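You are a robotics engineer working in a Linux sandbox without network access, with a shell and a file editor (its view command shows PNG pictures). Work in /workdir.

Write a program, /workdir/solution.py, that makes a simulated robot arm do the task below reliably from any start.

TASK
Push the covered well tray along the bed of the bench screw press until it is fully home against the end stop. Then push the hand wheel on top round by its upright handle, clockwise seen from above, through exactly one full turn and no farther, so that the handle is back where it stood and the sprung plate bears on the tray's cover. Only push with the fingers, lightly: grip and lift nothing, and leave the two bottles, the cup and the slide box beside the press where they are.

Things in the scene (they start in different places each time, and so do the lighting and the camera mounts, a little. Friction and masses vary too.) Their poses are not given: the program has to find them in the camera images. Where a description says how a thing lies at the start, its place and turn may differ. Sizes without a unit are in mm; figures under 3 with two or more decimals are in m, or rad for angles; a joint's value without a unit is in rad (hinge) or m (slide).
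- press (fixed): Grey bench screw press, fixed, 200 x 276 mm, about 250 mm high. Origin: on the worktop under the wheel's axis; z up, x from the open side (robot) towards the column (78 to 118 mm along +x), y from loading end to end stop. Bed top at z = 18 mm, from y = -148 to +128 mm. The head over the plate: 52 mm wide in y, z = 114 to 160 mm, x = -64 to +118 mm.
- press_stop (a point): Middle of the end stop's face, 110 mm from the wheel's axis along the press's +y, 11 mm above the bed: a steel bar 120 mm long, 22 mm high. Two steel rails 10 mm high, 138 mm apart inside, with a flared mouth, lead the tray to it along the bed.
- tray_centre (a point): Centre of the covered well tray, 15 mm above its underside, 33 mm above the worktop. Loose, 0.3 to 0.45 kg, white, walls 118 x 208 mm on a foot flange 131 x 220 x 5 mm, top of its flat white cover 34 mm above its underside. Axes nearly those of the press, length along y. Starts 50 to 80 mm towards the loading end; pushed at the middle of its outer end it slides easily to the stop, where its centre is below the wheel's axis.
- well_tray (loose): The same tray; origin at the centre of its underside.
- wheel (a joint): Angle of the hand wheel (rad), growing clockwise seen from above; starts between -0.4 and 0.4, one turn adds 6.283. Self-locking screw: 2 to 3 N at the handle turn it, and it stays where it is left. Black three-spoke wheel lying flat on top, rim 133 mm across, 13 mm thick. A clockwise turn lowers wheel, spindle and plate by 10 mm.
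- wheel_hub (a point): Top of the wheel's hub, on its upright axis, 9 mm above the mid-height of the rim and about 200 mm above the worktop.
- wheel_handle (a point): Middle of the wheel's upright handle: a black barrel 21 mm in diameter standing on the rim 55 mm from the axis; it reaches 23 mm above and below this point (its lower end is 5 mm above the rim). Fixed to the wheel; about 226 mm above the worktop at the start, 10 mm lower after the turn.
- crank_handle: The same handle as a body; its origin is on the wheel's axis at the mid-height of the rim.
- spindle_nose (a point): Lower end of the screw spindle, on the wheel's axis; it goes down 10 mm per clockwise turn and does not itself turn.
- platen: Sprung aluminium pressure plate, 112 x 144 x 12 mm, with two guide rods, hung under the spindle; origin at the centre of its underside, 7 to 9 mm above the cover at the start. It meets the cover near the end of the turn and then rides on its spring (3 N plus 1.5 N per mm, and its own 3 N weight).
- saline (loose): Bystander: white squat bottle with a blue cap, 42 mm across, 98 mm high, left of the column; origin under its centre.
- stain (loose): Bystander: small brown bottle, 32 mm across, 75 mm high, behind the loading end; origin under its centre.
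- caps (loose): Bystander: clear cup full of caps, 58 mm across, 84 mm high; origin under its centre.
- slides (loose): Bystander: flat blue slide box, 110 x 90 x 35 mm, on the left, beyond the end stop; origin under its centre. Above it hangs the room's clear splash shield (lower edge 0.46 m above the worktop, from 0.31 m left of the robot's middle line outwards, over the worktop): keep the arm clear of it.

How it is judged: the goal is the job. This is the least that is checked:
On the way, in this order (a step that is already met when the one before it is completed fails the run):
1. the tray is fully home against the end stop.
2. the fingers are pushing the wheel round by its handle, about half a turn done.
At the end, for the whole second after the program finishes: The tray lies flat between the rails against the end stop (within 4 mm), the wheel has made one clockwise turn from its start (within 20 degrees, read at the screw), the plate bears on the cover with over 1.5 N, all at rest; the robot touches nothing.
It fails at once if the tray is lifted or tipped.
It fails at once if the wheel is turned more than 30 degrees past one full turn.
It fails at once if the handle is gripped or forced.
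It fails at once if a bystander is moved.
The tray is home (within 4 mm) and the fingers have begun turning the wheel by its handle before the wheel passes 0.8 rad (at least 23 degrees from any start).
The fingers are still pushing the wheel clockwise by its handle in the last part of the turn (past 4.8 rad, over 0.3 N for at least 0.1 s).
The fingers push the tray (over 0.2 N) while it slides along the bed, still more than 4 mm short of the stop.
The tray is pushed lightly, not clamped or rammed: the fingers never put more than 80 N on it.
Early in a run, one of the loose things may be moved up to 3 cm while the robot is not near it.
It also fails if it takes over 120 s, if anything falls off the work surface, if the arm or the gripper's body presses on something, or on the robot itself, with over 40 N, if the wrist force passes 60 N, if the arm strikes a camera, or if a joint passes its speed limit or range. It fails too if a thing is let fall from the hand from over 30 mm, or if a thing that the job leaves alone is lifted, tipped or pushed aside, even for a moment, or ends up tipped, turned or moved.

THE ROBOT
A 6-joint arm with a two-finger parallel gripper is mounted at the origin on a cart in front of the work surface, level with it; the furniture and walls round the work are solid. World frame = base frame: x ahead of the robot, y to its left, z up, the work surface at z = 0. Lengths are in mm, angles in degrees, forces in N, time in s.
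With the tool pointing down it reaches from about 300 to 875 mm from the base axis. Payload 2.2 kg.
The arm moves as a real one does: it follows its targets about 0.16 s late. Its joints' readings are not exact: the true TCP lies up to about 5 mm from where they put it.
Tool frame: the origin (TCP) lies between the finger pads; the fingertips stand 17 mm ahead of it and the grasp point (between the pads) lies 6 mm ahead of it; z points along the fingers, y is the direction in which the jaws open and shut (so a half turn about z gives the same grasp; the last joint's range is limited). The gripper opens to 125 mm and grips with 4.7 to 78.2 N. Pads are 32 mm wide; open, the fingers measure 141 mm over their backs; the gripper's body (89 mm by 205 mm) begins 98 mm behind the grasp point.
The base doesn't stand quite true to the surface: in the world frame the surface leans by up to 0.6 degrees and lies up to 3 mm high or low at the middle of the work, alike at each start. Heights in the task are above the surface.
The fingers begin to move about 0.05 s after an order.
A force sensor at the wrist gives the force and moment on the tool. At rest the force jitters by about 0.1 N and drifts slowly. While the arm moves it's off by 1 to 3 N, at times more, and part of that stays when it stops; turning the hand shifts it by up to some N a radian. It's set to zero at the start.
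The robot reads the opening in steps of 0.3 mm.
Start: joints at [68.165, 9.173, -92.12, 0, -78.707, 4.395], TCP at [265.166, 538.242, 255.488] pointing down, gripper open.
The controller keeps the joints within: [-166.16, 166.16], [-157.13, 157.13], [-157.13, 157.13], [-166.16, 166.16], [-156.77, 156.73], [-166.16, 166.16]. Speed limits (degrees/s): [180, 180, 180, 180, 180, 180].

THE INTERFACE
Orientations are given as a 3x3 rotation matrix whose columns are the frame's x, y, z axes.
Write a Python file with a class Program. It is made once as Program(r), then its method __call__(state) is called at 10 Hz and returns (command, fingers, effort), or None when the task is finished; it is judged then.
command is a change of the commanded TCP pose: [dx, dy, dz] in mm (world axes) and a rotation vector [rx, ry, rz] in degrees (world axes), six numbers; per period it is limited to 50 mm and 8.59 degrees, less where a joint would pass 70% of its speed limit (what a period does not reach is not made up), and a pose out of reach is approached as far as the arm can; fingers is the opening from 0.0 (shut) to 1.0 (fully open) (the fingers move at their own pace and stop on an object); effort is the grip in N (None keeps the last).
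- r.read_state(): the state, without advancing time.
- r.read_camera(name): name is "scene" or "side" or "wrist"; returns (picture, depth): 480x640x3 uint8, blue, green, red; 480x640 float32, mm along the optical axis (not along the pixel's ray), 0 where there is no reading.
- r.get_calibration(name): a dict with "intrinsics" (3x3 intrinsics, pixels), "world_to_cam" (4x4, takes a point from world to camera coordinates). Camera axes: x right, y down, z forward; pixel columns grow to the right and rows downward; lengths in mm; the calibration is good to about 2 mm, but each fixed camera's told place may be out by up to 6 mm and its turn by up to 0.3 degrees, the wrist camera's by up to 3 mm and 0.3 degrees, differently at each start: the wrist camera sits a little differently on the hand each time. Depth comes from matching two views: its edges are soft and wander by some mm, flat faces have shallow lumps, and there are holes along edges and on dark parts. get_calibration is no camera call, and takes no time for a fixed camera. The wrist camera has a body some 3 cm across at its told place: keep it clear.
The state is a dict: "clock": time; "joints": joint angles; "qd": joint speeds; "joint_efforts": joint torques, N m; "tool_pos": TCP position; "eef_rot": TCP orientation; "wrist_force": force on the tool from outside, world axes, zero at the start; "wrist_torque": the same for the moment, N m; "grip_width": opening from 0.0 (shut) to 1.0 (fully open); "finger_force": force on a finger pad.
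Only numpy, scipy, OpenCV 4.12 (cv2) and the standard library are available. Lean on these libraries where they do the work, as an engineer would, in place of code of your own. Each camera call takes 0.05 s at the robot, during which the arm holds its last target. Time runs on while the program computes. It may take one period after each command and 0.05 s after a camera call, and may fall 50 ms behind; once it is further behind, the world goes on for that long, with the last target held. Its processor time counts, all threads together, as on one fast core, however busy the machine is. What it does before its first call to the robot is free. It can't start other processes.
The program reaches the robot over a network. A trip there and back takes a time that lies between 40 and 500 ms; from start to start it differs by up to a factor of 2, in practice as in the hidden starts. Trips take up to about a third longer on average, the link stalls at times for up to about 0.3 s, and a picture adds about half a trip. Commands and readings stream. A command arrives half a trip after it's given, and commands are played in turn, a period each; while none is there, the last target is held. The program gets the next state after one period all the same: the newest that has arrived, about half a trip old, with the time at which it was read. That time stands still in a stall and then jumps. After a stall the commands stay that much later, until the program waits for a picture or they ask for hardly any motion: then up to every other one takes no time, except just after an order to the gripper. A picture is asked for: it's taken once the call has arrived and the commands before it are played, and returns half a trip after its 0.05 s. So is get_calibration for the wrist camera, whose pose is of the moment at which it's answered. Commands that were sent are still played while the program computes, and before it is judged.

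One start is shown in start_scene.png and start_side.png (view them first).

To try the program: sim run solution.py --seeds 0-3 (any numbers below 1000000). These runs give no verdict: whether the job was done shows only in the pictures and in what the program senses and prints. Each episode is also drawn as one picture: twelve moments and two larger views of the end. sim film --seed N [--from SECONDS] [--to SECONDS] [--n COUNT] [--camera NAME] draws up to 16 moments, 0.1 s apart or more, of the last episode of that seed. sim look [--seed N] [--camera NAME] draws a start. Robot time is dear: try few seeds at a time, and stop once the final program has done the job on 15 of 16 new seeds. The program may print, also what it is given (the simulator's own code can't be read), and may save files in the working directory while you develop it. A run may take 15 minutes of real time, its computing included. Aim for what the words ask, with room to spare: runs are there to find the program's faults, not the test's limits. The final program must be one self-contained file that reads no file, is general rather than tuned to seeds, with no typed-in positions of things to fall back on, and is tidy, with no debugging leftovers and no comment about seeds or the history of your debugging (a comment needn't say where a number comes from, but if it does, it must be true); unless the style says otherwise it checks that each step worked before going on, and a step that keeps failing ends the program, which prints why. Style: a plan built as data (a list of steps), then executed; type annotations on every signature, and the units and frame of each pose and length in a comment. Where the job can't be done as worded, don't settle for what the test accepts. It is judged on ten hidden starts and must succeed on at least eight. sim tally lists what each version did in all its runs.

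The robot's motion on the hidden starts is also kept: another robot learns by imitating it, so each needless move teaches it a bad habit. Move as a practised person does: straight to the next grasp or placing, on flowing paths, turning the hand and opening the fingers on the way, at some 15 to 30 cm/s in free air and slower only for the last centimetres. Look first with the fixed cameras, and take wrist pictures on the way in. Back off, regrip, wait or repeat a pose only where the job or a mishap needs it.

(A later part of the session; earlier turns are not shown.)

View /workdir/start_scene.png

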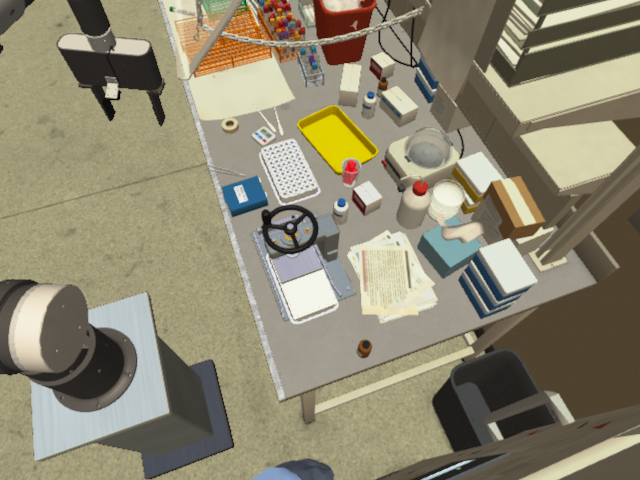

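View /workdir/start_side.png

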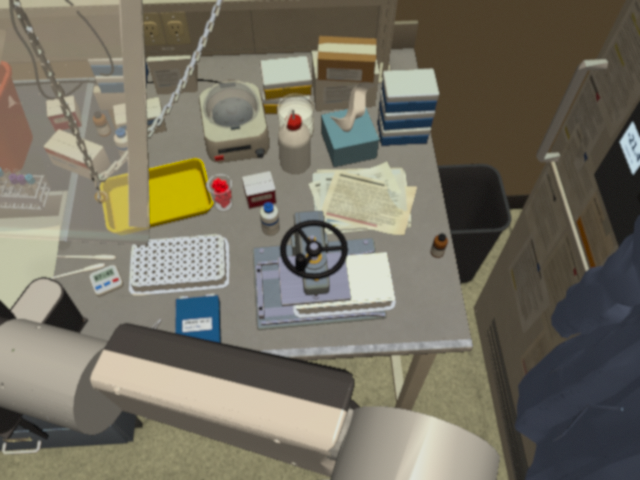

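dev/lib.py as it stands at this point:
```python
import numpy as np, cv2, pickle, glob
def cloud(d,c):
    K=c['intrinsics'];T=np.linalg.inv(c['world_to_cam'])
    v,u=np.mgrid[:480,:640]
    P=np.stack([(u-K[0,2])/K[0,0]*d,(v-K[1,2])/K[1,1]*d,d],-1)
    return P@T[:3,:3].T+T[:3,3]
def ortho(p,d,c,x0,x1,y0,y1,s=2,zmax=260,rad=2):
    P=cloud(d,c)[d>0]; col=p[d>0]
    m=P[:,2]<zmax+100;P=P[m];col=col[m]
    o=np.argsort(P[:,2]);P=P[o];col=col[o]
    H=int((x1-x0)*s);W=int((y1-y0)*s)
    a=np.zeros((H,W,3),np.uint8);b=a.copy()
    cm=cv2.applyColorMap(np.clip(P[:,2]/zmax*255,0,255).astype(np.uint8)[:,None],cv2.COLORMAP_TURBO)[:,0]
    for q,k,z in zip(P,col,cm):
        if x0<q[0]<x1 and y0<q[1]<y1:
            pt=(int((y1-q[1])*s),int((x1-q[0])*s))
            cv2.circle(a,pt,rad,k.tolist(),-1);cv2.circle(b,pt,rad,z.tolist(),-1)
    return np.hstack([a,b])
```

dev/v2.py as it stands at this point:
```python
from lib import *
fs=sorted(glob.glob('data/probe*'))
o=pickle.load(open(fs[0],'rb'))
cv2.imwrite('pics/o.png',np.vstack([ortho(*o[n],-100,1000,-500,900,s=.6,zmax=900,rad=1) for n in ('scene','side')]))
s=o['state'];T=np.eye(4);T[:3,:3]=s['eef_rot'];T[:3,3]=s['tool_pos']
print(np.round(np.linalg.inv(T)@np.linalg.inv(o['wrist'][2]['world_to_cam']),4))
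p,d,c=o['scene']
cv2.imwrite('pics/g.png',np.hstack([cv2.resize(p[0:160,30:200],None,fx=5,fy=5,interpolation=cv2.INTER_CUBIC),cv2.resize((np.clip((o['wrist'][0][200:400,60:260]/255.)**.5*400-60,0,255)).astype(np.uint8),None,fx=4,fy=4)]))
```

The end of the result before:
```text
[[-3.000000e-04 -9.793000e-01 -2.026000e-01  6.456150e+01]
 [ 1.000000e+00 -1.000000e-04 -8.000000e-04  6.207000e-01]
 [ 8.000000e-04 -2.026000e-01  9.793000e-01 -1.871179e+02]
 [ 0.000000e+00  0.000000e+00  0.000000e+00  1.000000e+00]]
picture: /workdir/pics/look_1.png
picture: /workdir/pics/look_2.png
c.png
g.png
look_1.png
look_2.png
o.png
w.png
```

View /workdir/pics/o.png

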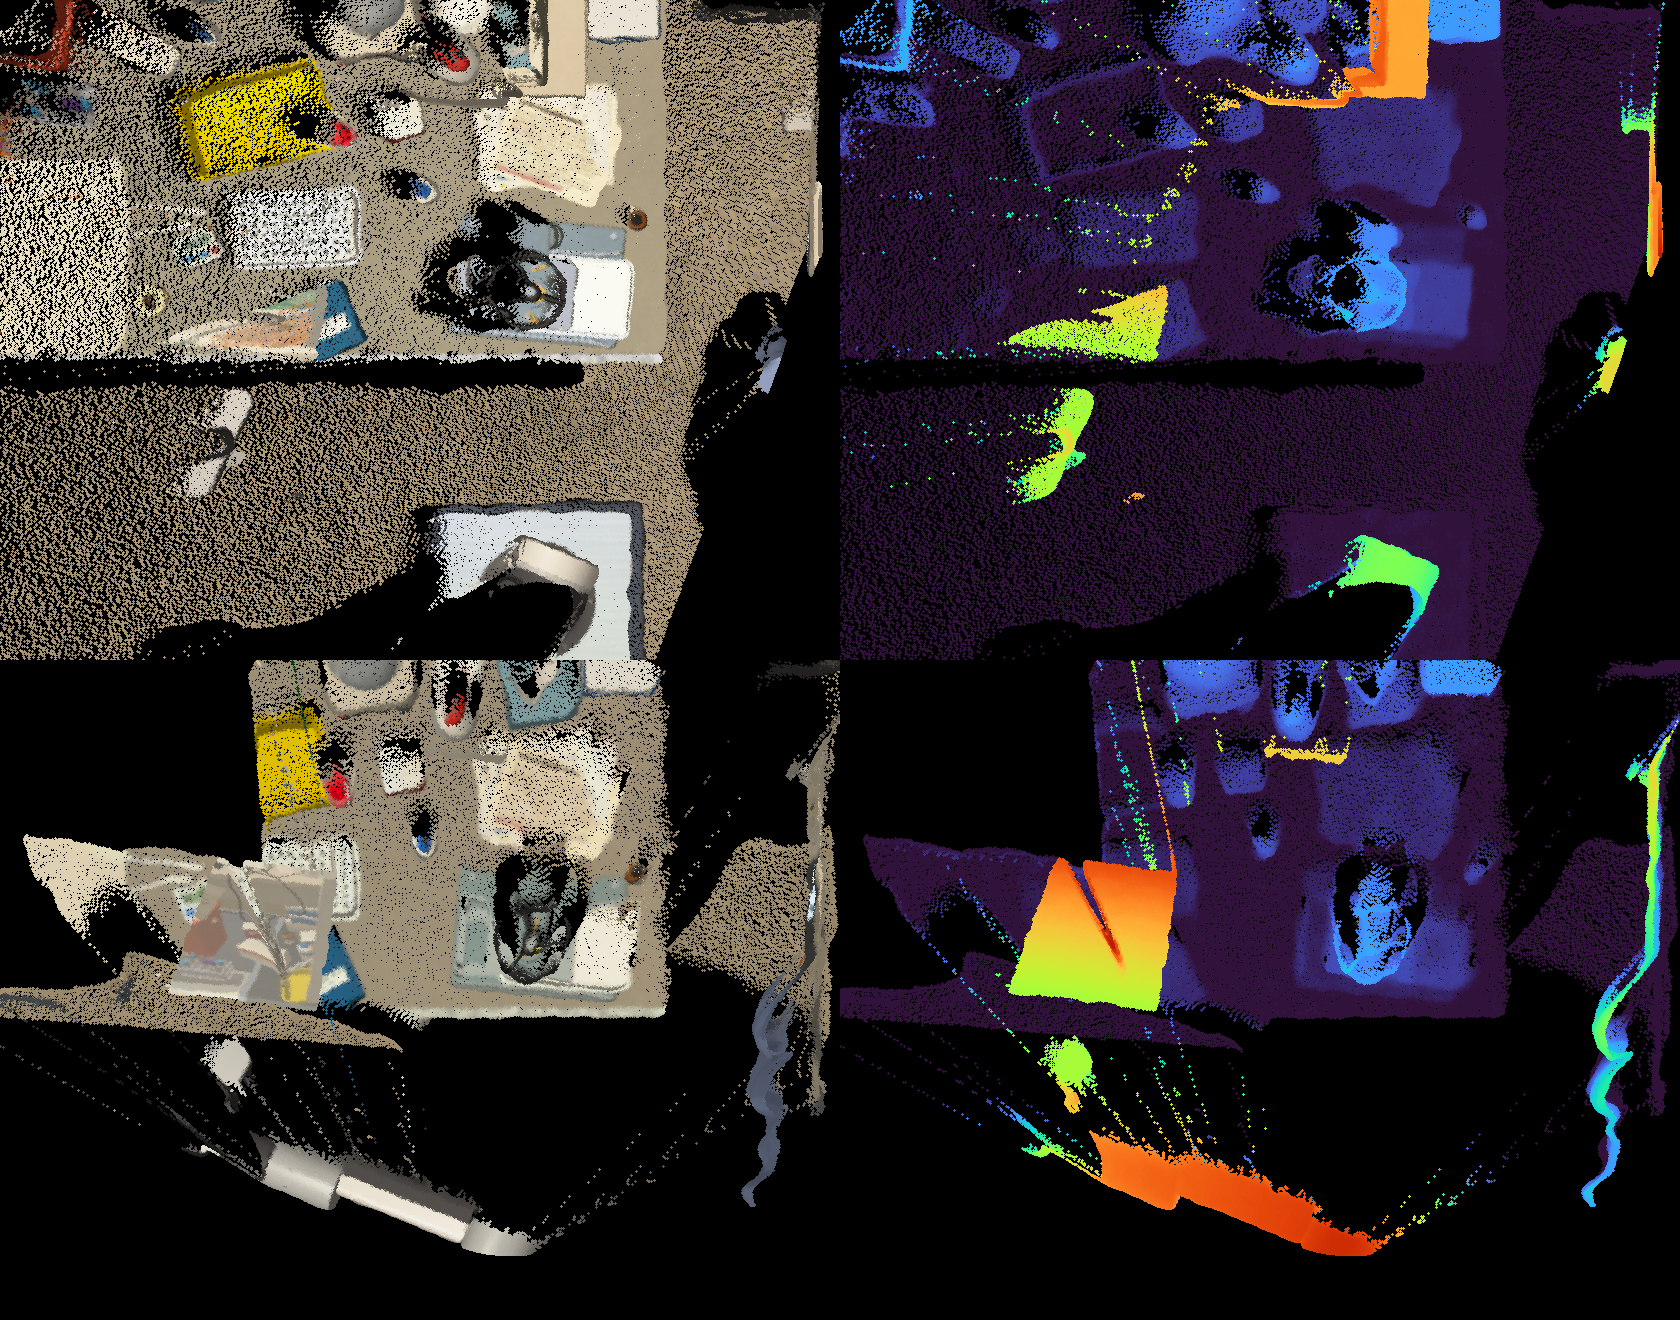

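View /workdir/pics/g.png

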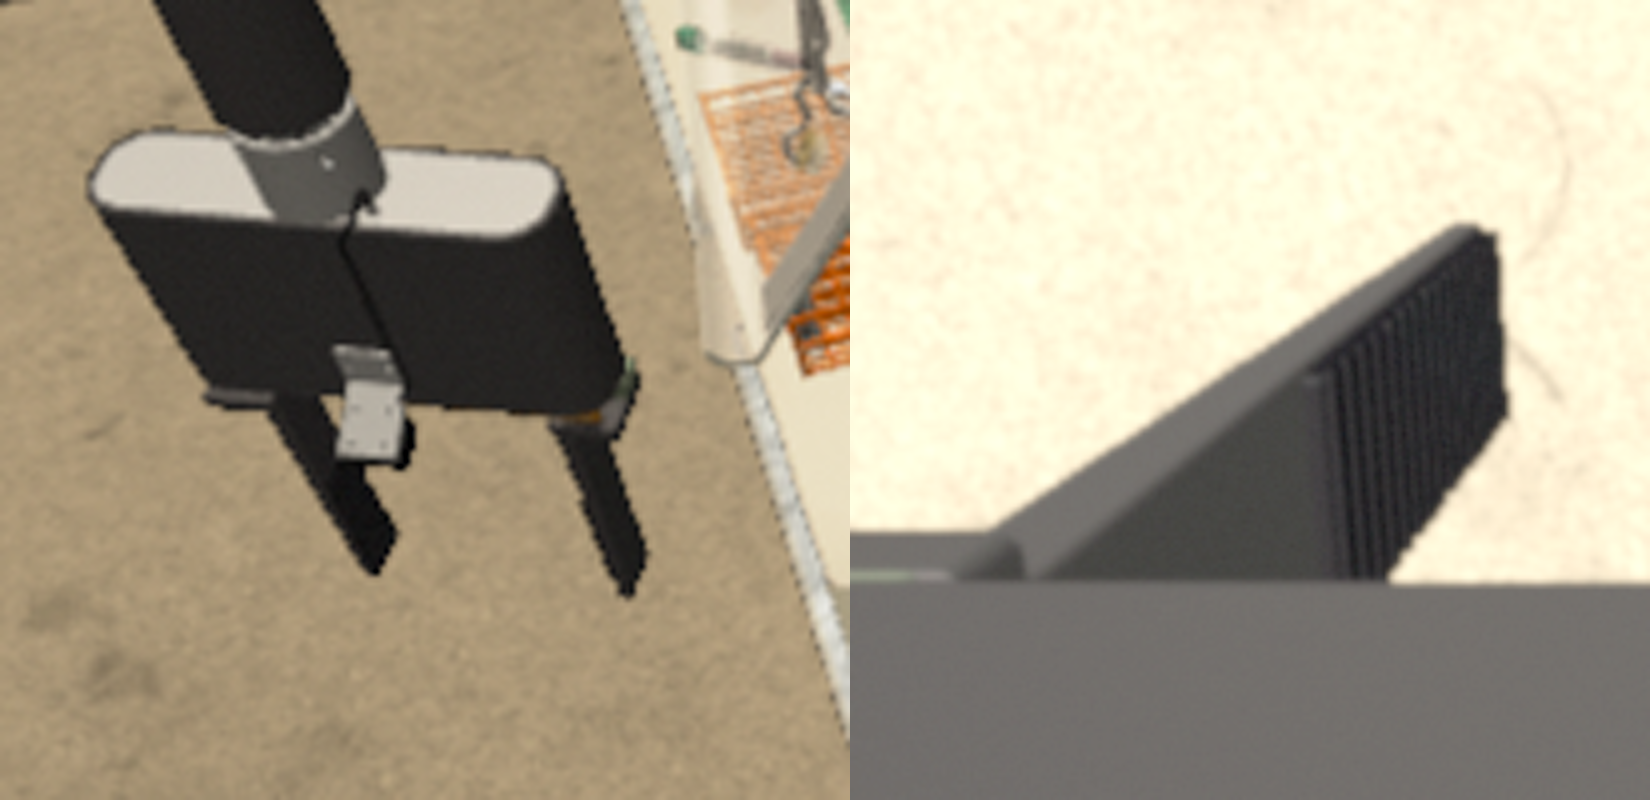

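```bash
cd /workdir; cat > dev/exp1.py <<'E'
import numpy as np, cv2, pickle, time
from scipy.spatial.transform import Rotation as R, Slerp
def project(c,P):
    Q=P@c['world_to_cam'][:3,:3].T+c['world_to_cam'][:3,3]
    q=Q@c['intrinsics'].T
    return q[...,:2]/q[...,2:]
def cloud(d,c):
    K=c['intrinsics'];T=np.linalg.inv(c['world_to_cam'])
    v,u=np.mgrid[:480,:640]
    P=np.stack([(u-K[0,2])/K[0,0]*d,(v-K[1,2])/K[1,1]*d,d],-1)
    return P@T[:3,:3].T+T[:3,3]
def coarse(p,d,c):
    g=np.log(p.max(2).astype(np.float32)+10)
    xs=np.arange(200,950,2.);ys=np.arange(-600,600,2.)
    X,Y=np.meshgrid(xs,ys,indexing='ij')
    uv=project(c,np.stack([X,Y,0*X+191.5],-1)).astype(np.float32)
    im=cv2.remap(g,uv,None,cv2.INTER_LINEAR,borderMode=cv2.BORDER_REPLICATE)
    a=np.arange(-40,41)*2.;r=np.hypot(*np.meshgrid(a,a))
    t=(abs(r-60)>6.5).astype(np.float32)
    s=cv2.matchTemplate(im,t,cv2.TM_CCOEFF_NORMED)
    i,j=np.unravel_index(s.argmax(),s.shape);best=s[i,j]
    s[max(i-20,0):i+20,max(j-20,0):j+20]=0
    ax=np.array([xs[i+40],ys[j+40]])
    P=cloud(d,c);rr=np.linalg.norm(P[...,:2]-ax,axis=-1)
    m=(d>0)&(abs(P[...,2]-52)<10)&(rr<210)&(p.min(2)>120)&(abs(P[...,0]-ax[0])<110)
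    n,l,st,_=cv2.connectedComponentsWithStats(cv2.erode(m.astype(np.uint8),np.ones((5,5))))
    k=1+st[1:,4].argmax();cen=P[l==k].mean(0)
    u=ax-cen[:2];u/=np.linalg.norm(u)
    return ax,u,best,s.max(),cen
class Program:
    def __init__(self,r): self.r=r;self.g=None;self.log=[];self.pics=[]
    def __call__(self,s):
        self.s=s
        if self.g is None:self.g=self.run()
        c=next(self.g,None);self.log.append((s,c,self.p.copy()))
        if c is None: pickle.dump((self.log,self.pics),open(f'/workdir/data/e1_{time.time_ns()}.pkl','wb'))
        return c
    def pic(self,n):
        p,d=self.r.read_camera(n);s=self.r.read_state();c=self.r.get_calibration(n);self.pics.append((n,p,d,c,s));return p,d,c
    def go(self,pts,rot,T):
        pts=np.array([self.p]+pts);sl=Slerp([0,1],R.concatenate([self.R,rot]));n=int(T*10)
        for k in range(1,n+1):
            u=k/n;u=u*u*(3-2*u);q=pts
            while len(q)>1:q=q[:-1]*(1-u)+q[1:]*u
            r=sl(u);c=np.r_[q[0]-self.p,(r*self.R.inv()).as_rotvec(degrees=True)];self.p=q[0];self.R=r
            yield c,0.,None
    def hold(self,n):
        for _ in range(n): yield np.zeros(6),0.,None
    def run(self):
        self.p=self.s['tool_pos'].copy();self.R=R.from_matrix(self.s['eef_rot'])
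        ax,u,*rest=coarse(*self.pic('scene'));print(ax,u,rest)
        self.pic('side')
        yaw=np.arctan2(u[1],u[0])
        rot=R.from_euler('z',yaw)*R.from_euler('y',-15,degrees=True)*R.from_euler('x',180,degrees=True)
        print(rot.as_matrix())
        yield from self.go([np.array([265,150,320.]),np.r_[ax-185*u,320]],rot,4.5)
        yield from self.hold(6)
        self.pic('wrist')
        yield from self.go([np.r_[ax-195*u,240]],rot,1.)
        yield from self.hold(6)
        self.pic('wrist');self.pic('scene')
if __name__=='__main__':
    import glob
    for f in sorted(glob.glob('data/probe*')):
        o=pickle.load(open(f,'rb'))
        for n in('scene','side'):
            t=time.time();print(n,coarse(*o[n]),time.time()-t)
E
python3 dev/exp1.py
```

```text
scene (array([512.,  14.]), array([0.10108809, 0.99487748]), np.float32(0.6625193), np.float32(0.29509658), array([ 500.24085507, -101.7298352 ,   52.30231284])) 0.07471394538879395
side (array([522.,  16.]), array([0.35976948, 0.93304122]), np.float32(0.6554515), np.float32(0.28923768), array([ 476.62323406, -101.68200325,   50.17316703])) 0.05021095275878906
scene (array([522.,  80.]), array([-0.13245624,  0.99118885]), np.float32(0.6679265), np.float32(0.26606968), array([538.81947025, -45.86248101,  56.28476739])) 0.048105716705322266
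side (array([518.,  80.]), array([-0.10294544,  0.994687  ]), np.float32(0.6418258), np.float32(0.28316912), array([530.85883993, -44.24562956,  54.70702076])) 0.048697471618652344
scene (array([502.,  76.]), array([-0.01989831,  0.99980201]), np.float32(0.6562396), np.float32(0.2757389), array([504.4067192 , -44.92700326,  50.86425593])) 0.0543673038482666
side (array([506.,  74.]), array([0.05769474, 0.99833427]), np.float32(0.66081023), np.float32(0.30182338), array([498.82809144, -50.10077385,  53.76092517])) 0.0482025146484375
scene (array([540.,  90.]), array([-0.11238966,  0.99366421]), np.float32(0.6878317), np.float32(0.2771364), array([553.7027532 , -31.14936547,  53.10341868])) 0.05128169059753418
side (array([538.,  84.]), array([-0.0132029 ,  0.99991284]), np.float32(0.6189474), np.float32(0.30364215), array([539.61535144, -38.33753675,  51.83208297])) 0.05067563056945801
```

```bash
cd /workdir; sim run dev/exp1.py --seeds 4-7; ls pics data
```

```text
seed 4: ran (10.13 s, 0.09 s of it while the program computed)
  peaks (forces smoothed over 0.04 s; joint_speed as a share of its limit): {'wrist_N': 1.0, 'joint_speed': 0.28}
  printed:
    [530.  24.] [0.231079   0.97293499] [np.float32(0.6815279), np.float32(0.31059176), array([505.84588227, -77.69849396,  56.27149969])]
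    [[ 2.23205174e-01  9.72934990e-01  5.98076462e-02]
     [ 9.39783035e-01 -2.31079000e-01  2.51814105e-01]
     [ 2.58819045e-01  1.38777878e-16 -9.65925826e-01]]
seed 5: ran (11.28 s, 0.06 s of it while the program computed)
  peaks (forces smoothed over 0.04 s; joint_speed as a share of its limit): {'wrist_N': 0.99, 'joint_speed': 0.31}
  printed:
    [532.  76.] [-0.23415537  0.97219919] [np.float32(0.6602912), np.float32(0.32585546), array([557.02768716, -27.91347052,  57.35558651])]
    [[-2.26176719e-01  9.72199189e-01 -6.06038693e-02]
     [ 9.39072305e-01  2.34155370e-01  2.51623666e-01]
     [ 2.58819045e-01  1.11022302e-16 -9.65925826e-01]]
seed 6: ran (9.89 s, 0.07 s of it while the program computed)
  peaks (forces smoothed over 0.04 s; joint_speed as a share of its limit): {'wrist_N': 1.04, 'joint_speed': 0.23}
  printed:
    [526. 106.] [0.36464766 0.93114558] [np.float32(0.6708464), np.float32(0.28271005), array([477.98618798, -16.60561018,  57.89319955])]
    [[ 3.52222591e-01  9.31145577e-01  9.43777588e-02]
     [ 8.99417561e-01 -3.64647659e-01  2.40998209e-01]
     [ 2.58819045e-01  1.11022302e-16 -9.65925826e-01]]
seed 7: ran (9.86 s, 0.07 s of it while the program computed)
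  peaks (forces smoothed over 0.04 s; joint_speed as a share of its limit): {'wrist_N': 1.03, 'joint_speed': 0.27}
  printed:
    [546.  82.] [0.10151797 0.99483371] [np.float32(0.67144173), np.float32(0.2938704), array([534.09872939, -34.62748412,  54.85528234])]
    [[ 9.80588267e-02  9.94833706e-01  2.62747834e-02]
     [ 9.60935569e-01 -1.01517968e-01  2.57481910e-01]
     [ 2.58819045e-01  1.11022302e-16 -9.65925826e-01]]
seed 4 drawn, picture: /workdir/pics/film_8_4.png
seed 5 drawn, picture: /workdir/pics/film_8_5.png
seed 6 drawn, picture: /workdir/pics/film_8_6.png
seed 7 drawn, picture: /workdir/pics/film_8_7.png
4 run
data:
e1_1799217417485870797.pkl
e1_1799217417889215535.pkl
e1_1799217418076110069.pkl
e1_1799217418155073676.pkl
probe_1799217166980465622.pkl
probe_1799217167061523740.pkl
probe_1799217167157272288.pkl
probe_1799217167309950697.pkl

pics:
c.png
film_8_4.png
film_8_5.png
film_8_6.png
film_8_7.png
g.png
look_1.png
look_2.png
o.png
w.png
```

```bash
cd /workdir; cat > dev/v3.py <<'E'
from lib import *
rows=[]
np.set_printoptions(precision=1,suppress=True,linewidth=150)
for f in sorted(glob.glob('data/e1*')):
    log,pics=pickle.load(open(f,'rb'))
    r=[]
    for n,p,d,c,s in pics[2:4]:
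        r.append(p[:350])
        if len(r)==1:
            z=cloud(d,c)[...,2]
            cm=cv2.applyColorMap(np.clip(z/260*255,0,255).astype(np.uint8),cv2.COLORMAP_TURBO);cm[d==0]=0
            r.append(cm[:350])
    rows.append(np.hstack(r))
for s,c,p in log[::2]: print(round(s['clock'],2),p,s['tool_pos']-p,s['wrist_force'],round(s['grip_width'],2))
cv2.imwrite('pics/c.png',np.vstack(rows))
E
python3 dev/v3.py
```

View /workdir/pics/c.png

View /workdir/pics/film_8_5.png

```text
0.0 [264.  536.8 251.8] [-0.   1.1 -0.2] [0. 0. 0.] 1.0
0.78 [264.  528.  253.3] [-0.   9.9 -1.7] [-0.  -0.   0.1] 1.0
0.98 [264.3 511.5 256.2] [-0.1 26.1 -2.9] [-0.4  0.8 -0.2] 0.69
1.19 [264.9 488.2 260.2] [-0.3 40.4 -3.2] [0.6 0.2 1.2] 0.23
1.38 [266.3 459.1 265.1] [-1.  53.6 -4.8] [ 0.5 -0.3 -0.3] 0.01
1.58 [268.6 425.4 270.6] [-2.5 64.3 -6.1] [-0.  -0.8  1. ] 0.0
1.78 [272.3 388.1 276.4] [-4.6 72.9 -6.8] [-0.7  1.8 -0.2] 0.0
1.98 [277.5 348.3 282.4] [-6.6 80.  -6.8] [-0.4  0.6 -0.6] 0.0
2.19 [284.4 307.  288.4] [-9.8 82.7 -6.4] [-0.2  0.2 -2.5] 0.0
2.38 [293.2 265.1 294.1] [-13.7  86.6  -6. ] [-1.1  1.2 -0.7] 0.0
2.58 [303.9 223.5 299.3] [-17.6  87.   -5.2] [ 0.1 -0.5  1.3] 0.0
2.78 [316.4 182.9 304. ] [-21.5  85.7  -4.1] [-0.1 -1.7  0.2] 0.0
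2.98 [330.6 144.  308.1] [-25.1  83.   -2.9] [-1.7 -1.   0.2] 0.0
3.18 [346.1 107.3 311.5] [-28.3  78.9  -1.6] [1.  1.8 2.5] 0.0
3.38 [362.7  73.3 314.3] [-31.1  73.5  -0.9] [-0.9 -0.1  0.5] 0.0
3.58 [379.7  42.4 316.4] [-33.6  67.2  -0.2] [-0.6 -1.1  1. ] 0.0
3.78 [396.6  14.9 317.9] [-34.4  60.4   1. ] [-1.1  0.7  0.7] 0.0
3.99 [412.8  -8.9 318.9] [-33.2  51.9   2.2] [-0.7  0.4  0.6] 0.0
4.18 [427.5 -28.9 319.5] [-32.6  45.3   2.9] [0.6 0.9 0.5] 0.0
4.38 [440.2 -44.8 319.8] [-29.5  37.1   3.5] [0.2 1.1 0.6] 0.0
4.58 [450.  -56.5 320. ] [-24.5  28.7   4. ] [-1.  -0.9  0.9] 0.0
4.78 [456.3 -63.8 320. ] [-16.7  20.3   3.9] [ 0.3 -0.4  0.8] 0.0
4.99 [458.5 -66.3 320. ] [-8.1 10.6  3.7] [ 0.4 -0.7 -0.1] 0.0
5.18 [458.5 -66.3 320. ] [-1.8  3.6  3.8] [-0.4 -0.9 -0.4] 0.0
5.38 [458.5 -66.3 320. ] [0.8 0.8 3.9] [-0.2  0.   0.3] 0.0
5.58 [458.5 -66.3 320. ] [1.1 0.6 4. ] [-0.3  0.1  0.5] 0.0
6.25 [458.2 -67.2 311.7] [ 1.5  1.3 12.3] [-0.4  0.2  0.4] 0.0
6.45 [457.3 -69.5 291.8] [ 2.8  3.5 32.1] [-0.7  0.   0.4] 0.0
6.65 [456.2 -72.3 268.2] [ 4.4  5.1 49. ] [-1.3 -0.  -0. ] 0.0
6.86 [455.3 -74.6 248.3] [ 3.4  5.4 47.6] [ 0.5 -0.3  1.1] 0.0
7.05 [454.9 -75.6 240. ] [ 2.5  3.8 33.5] [-0.9  0.9  1.2] 0.0
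7.25 [454.9 -75.6 240. ] [ 1.4  1.6 13.7] [-0.4  0.  -1. ] 0.0
7.45 [454.9 -75.6 240. ] [1.1 0.5 4.8] [-0.2  0.1  0.1] 0.0
7.65 [454.9 -75.6 240. ] [1.5 0.3 4.5] [ 0.  -0.1  0.3] 0.0
```

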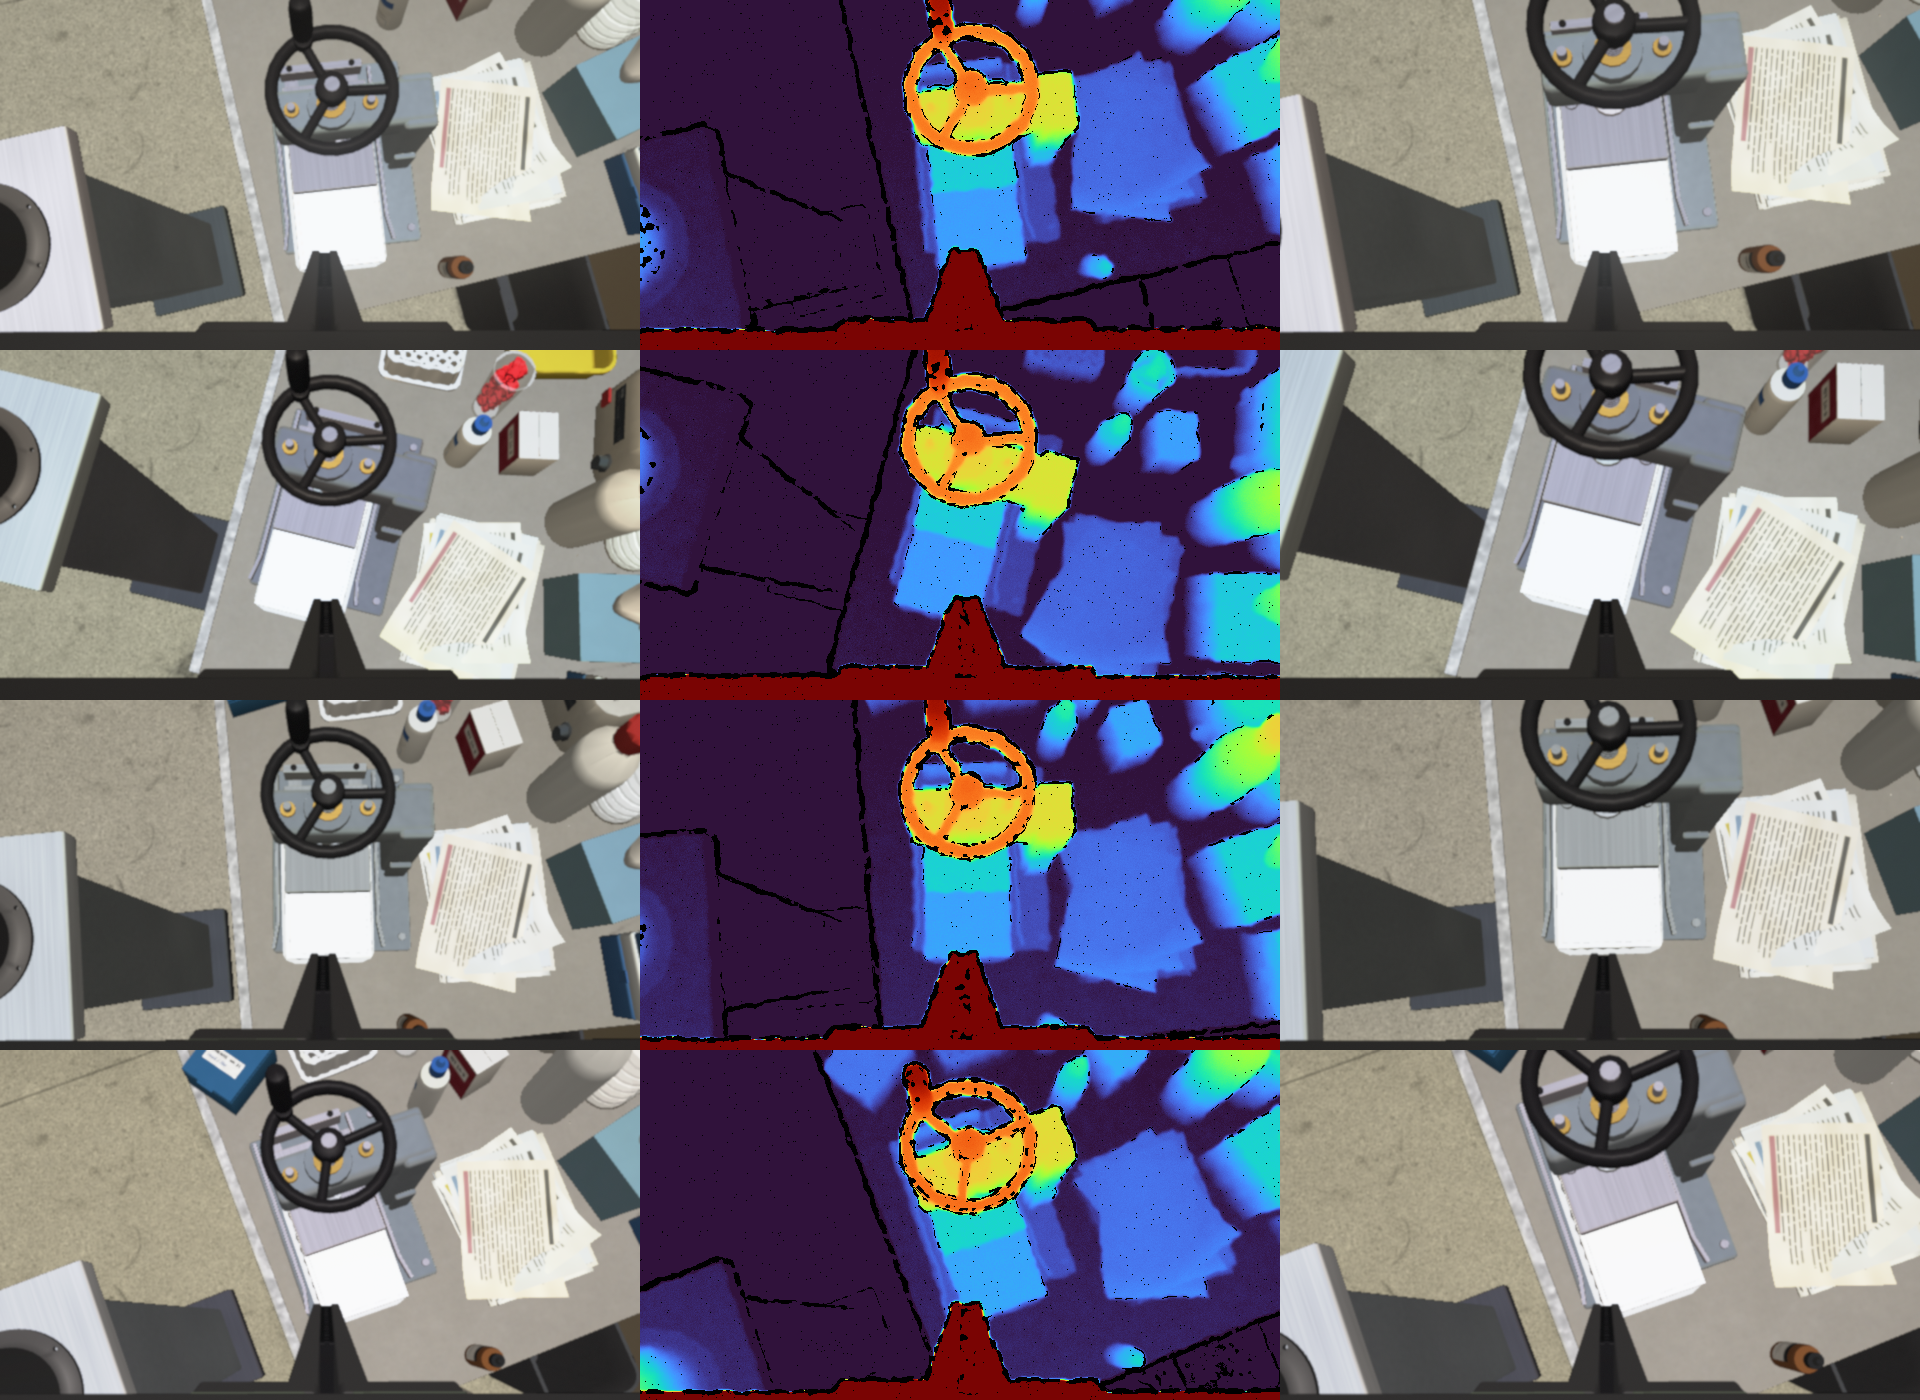

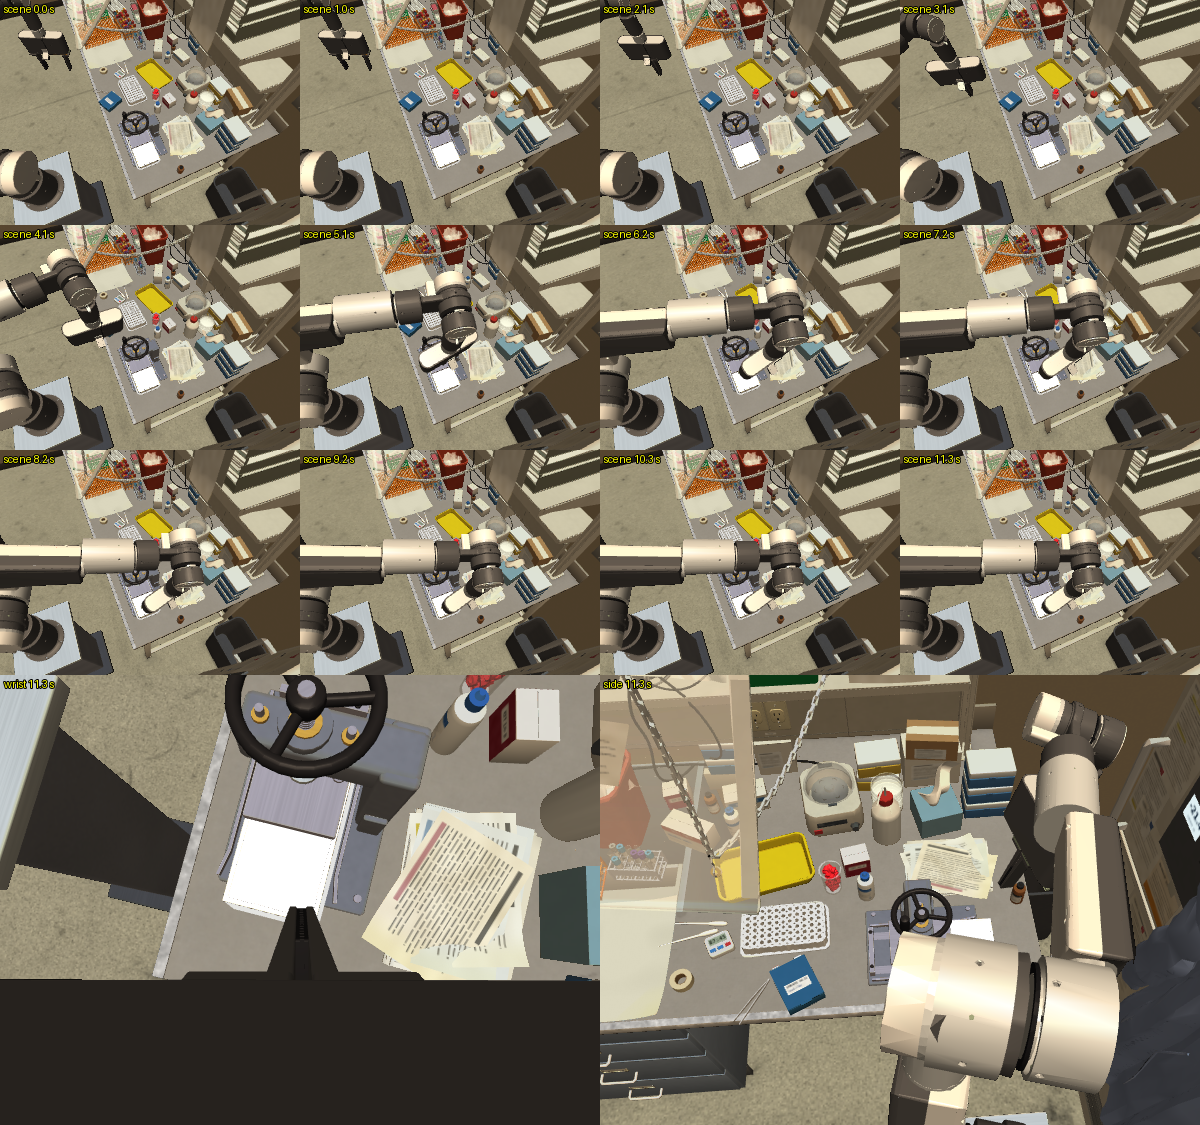

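```bash
cd /workdir; cat > dev/v4.py <<'E'
from lib import *
from scipy.spatial.transform import Rotation as R
np.set_printoptions(precision=2,suppress=True,linewidth=150)
def he(s,c):
    T=np.eye(4);T[:3,:3]=s['eef_rot'];T[:3,3]=s['tool_pos']
    H=np.linalg.inv(T)@np.linalg.inv(c['world_to_cam']);return H[:3,3],R.from_matrix(H[:3,:3]).as_euler('zyx',degrees=True)
for f in sorted(glob.glob('data/probe*')):
    o=pickle.load(open(f,'rb'));print(he(o['state'],o['wrist'][2]))
ims=[]
for f in sorted(glob.glob('data/e1*')):
    log,pics=pickle.load(open(f,'rb'))
    for n,p,d,c,s in pics[2:4]:
        print(he(s,c),s['tool_pos'],s['joints'])
        P=cloud(d,c);z=P[...,2][:320][d[:320]>0]
        h,e=np.histogram(z,np.arange(-10,215,1.));print('  peaks',[(e[i]+.5,h[i]) for i in range(2,len(h)-2) if h[i]==h[max(0,i-4):i+5].max() and h[i]>250])
    n,p,d,c,s=pics[4];ims.append(ortho(p,d,c,0,900,-550,200,s=.6,zmax=900,rad=1))
cv2.imwrite('pics/o.png',np.vstack([np.hstack(ims[:2]),np.hstack(ims[2:])]))
E
python3 dev/v4.py | sed 's/np.float64//g;s/np.int64//g'
```

View /workdir/pics/o.png

```text
(array([  64.56,    0.62, -187.12]), array([ 90.01, -11.69,   0.05]))
(array([  64.56,    0.61, -187.11]), array([ 90.02, -11.69,   0.05]))
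(array([  64.56,    0.62, -187.12]), array([ 90.02, -11.69,   0.05]))
(array([  64.56,    0.61, -187.12]), array([ 90.01, -11.69,   0.05]))
(array([  64.49,    0.59, -187.07]), array([ 90.02, -11.69,   0.05])) [ 488.4  -155.6   323.95] [ -23.79   -2.07  -96.33   15.16  -88.54 -101.2 ]
  peaks [((1.5), (8723)), ((18.5), (1065)), ((19.5), (1065)), ((31.5), (3312)), ((53.5), (2158)), ((73.5), (2046)), ((153.5), (951)), ((196.5), (922))]
(array([  64.53,    0.57, -187.04]), array([ 90.01, -11.69,   0.05])) [ 486.16 -165.36  243.98] [ -24.86    0.38 -102.45   15.31  -80.54 -104.49]
  peaks [((0.5), (9727)), ((18.5), (1331)), ((30.5), (4299)), ((53.5), (3419)), ((73.5), (2268)), ((153.5), (1453)), ((159.5), (466)), ((196.5), (1344))]
(array([  64.52,    0.58, -187.07]), array([ 90.01, -11.69,   0.05])) [ 576.48 -103.52  323.94] [ -14.52   12.56  -80.88   13.63  -93.74 -118.03]
  peaks [((-3.5), (7163)), ((17.5), (1155)), ((30.5), (3520)), ((52.5), (2434)), ((72.5), (2610)), ((152.5), (1160)), ((159.5), (252)), ((195.5), (900))]
(array([  64.54,    0.57, -187.07]), array([ 90.01, -11.69,   0.05])) [ 578.88 -113.21  243.98] [ -15.31   15.1   -86.41   13.53  -86.07 -120.69]
  peaks [((0.5), (7774)), ((17.5), (1345)), ((30.5), (5097)), ((52.5), (3786)), ((72.5), (2448)), ((152.5), (2043)), ((158.5), (494)), ((196.5), (1274))]
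(array([  64.51,    0.58, -187.08]), array([ 90.02, -11.69,   0.05])) [ 528.34 -101.66  323.95] [ -16.7     1.67  -92.6    15.14  -88.65 -101.64]
  peaks [((4.5), (9385)), ((21.5), (1275)), ((34.5), (3376)), ((55.5), (2291)), ((76.5), (2107)), ((84.5), (331)), ((155.5), (1016)), ((161.5), (316)), ((198.5), (936))]
(array([  64.53,    0.57, -186.99]), array([ 90.01, -11.69,   0.06])) [ 527.41 -111.63  244.03] [ -17.72    4.09  -98.63   15.28  -80.75 -104.83]
  peaks [((3.5), (10932)), ((20.5), (1385)), ((34.5), (4524)), ((55.5), (2968)), ((75.5), (2324)), ((154.5), (1548)), ((161.5), (503)), ((198.5), (1248))]
(array([  64.51,    0.59, -187.06]), array([ 90.02, -11.69,   0.05])) [459.68 -65.87 323.95] [ -15.02  -13.36 -106.47   15.34  -85.21  -84.71]
  peaks [((5.5), (9383)), ((22.5), (1147)), ((36.5), (4163)), ((57.5), (2282)), ((77.5), (1773)), ((157.5), (1027)), ((200.5), (908))]
(array([  64.51,    0.55, -186.97]), array([ 90.02, -11.69,   0.06])) [456.15 -75.21 244.04] [ -16.3   -11.41 -113.32   15.73  -77.05  -88.34]
  peaks [((5.5), (11142)), ((21.5), (1265)), ((35.5), (4613)), ((56.5), (3063)), ((77.5), (2322)), ((156.5), (1593)), ((163.5), (529)), ((200.5), (1412))]
```

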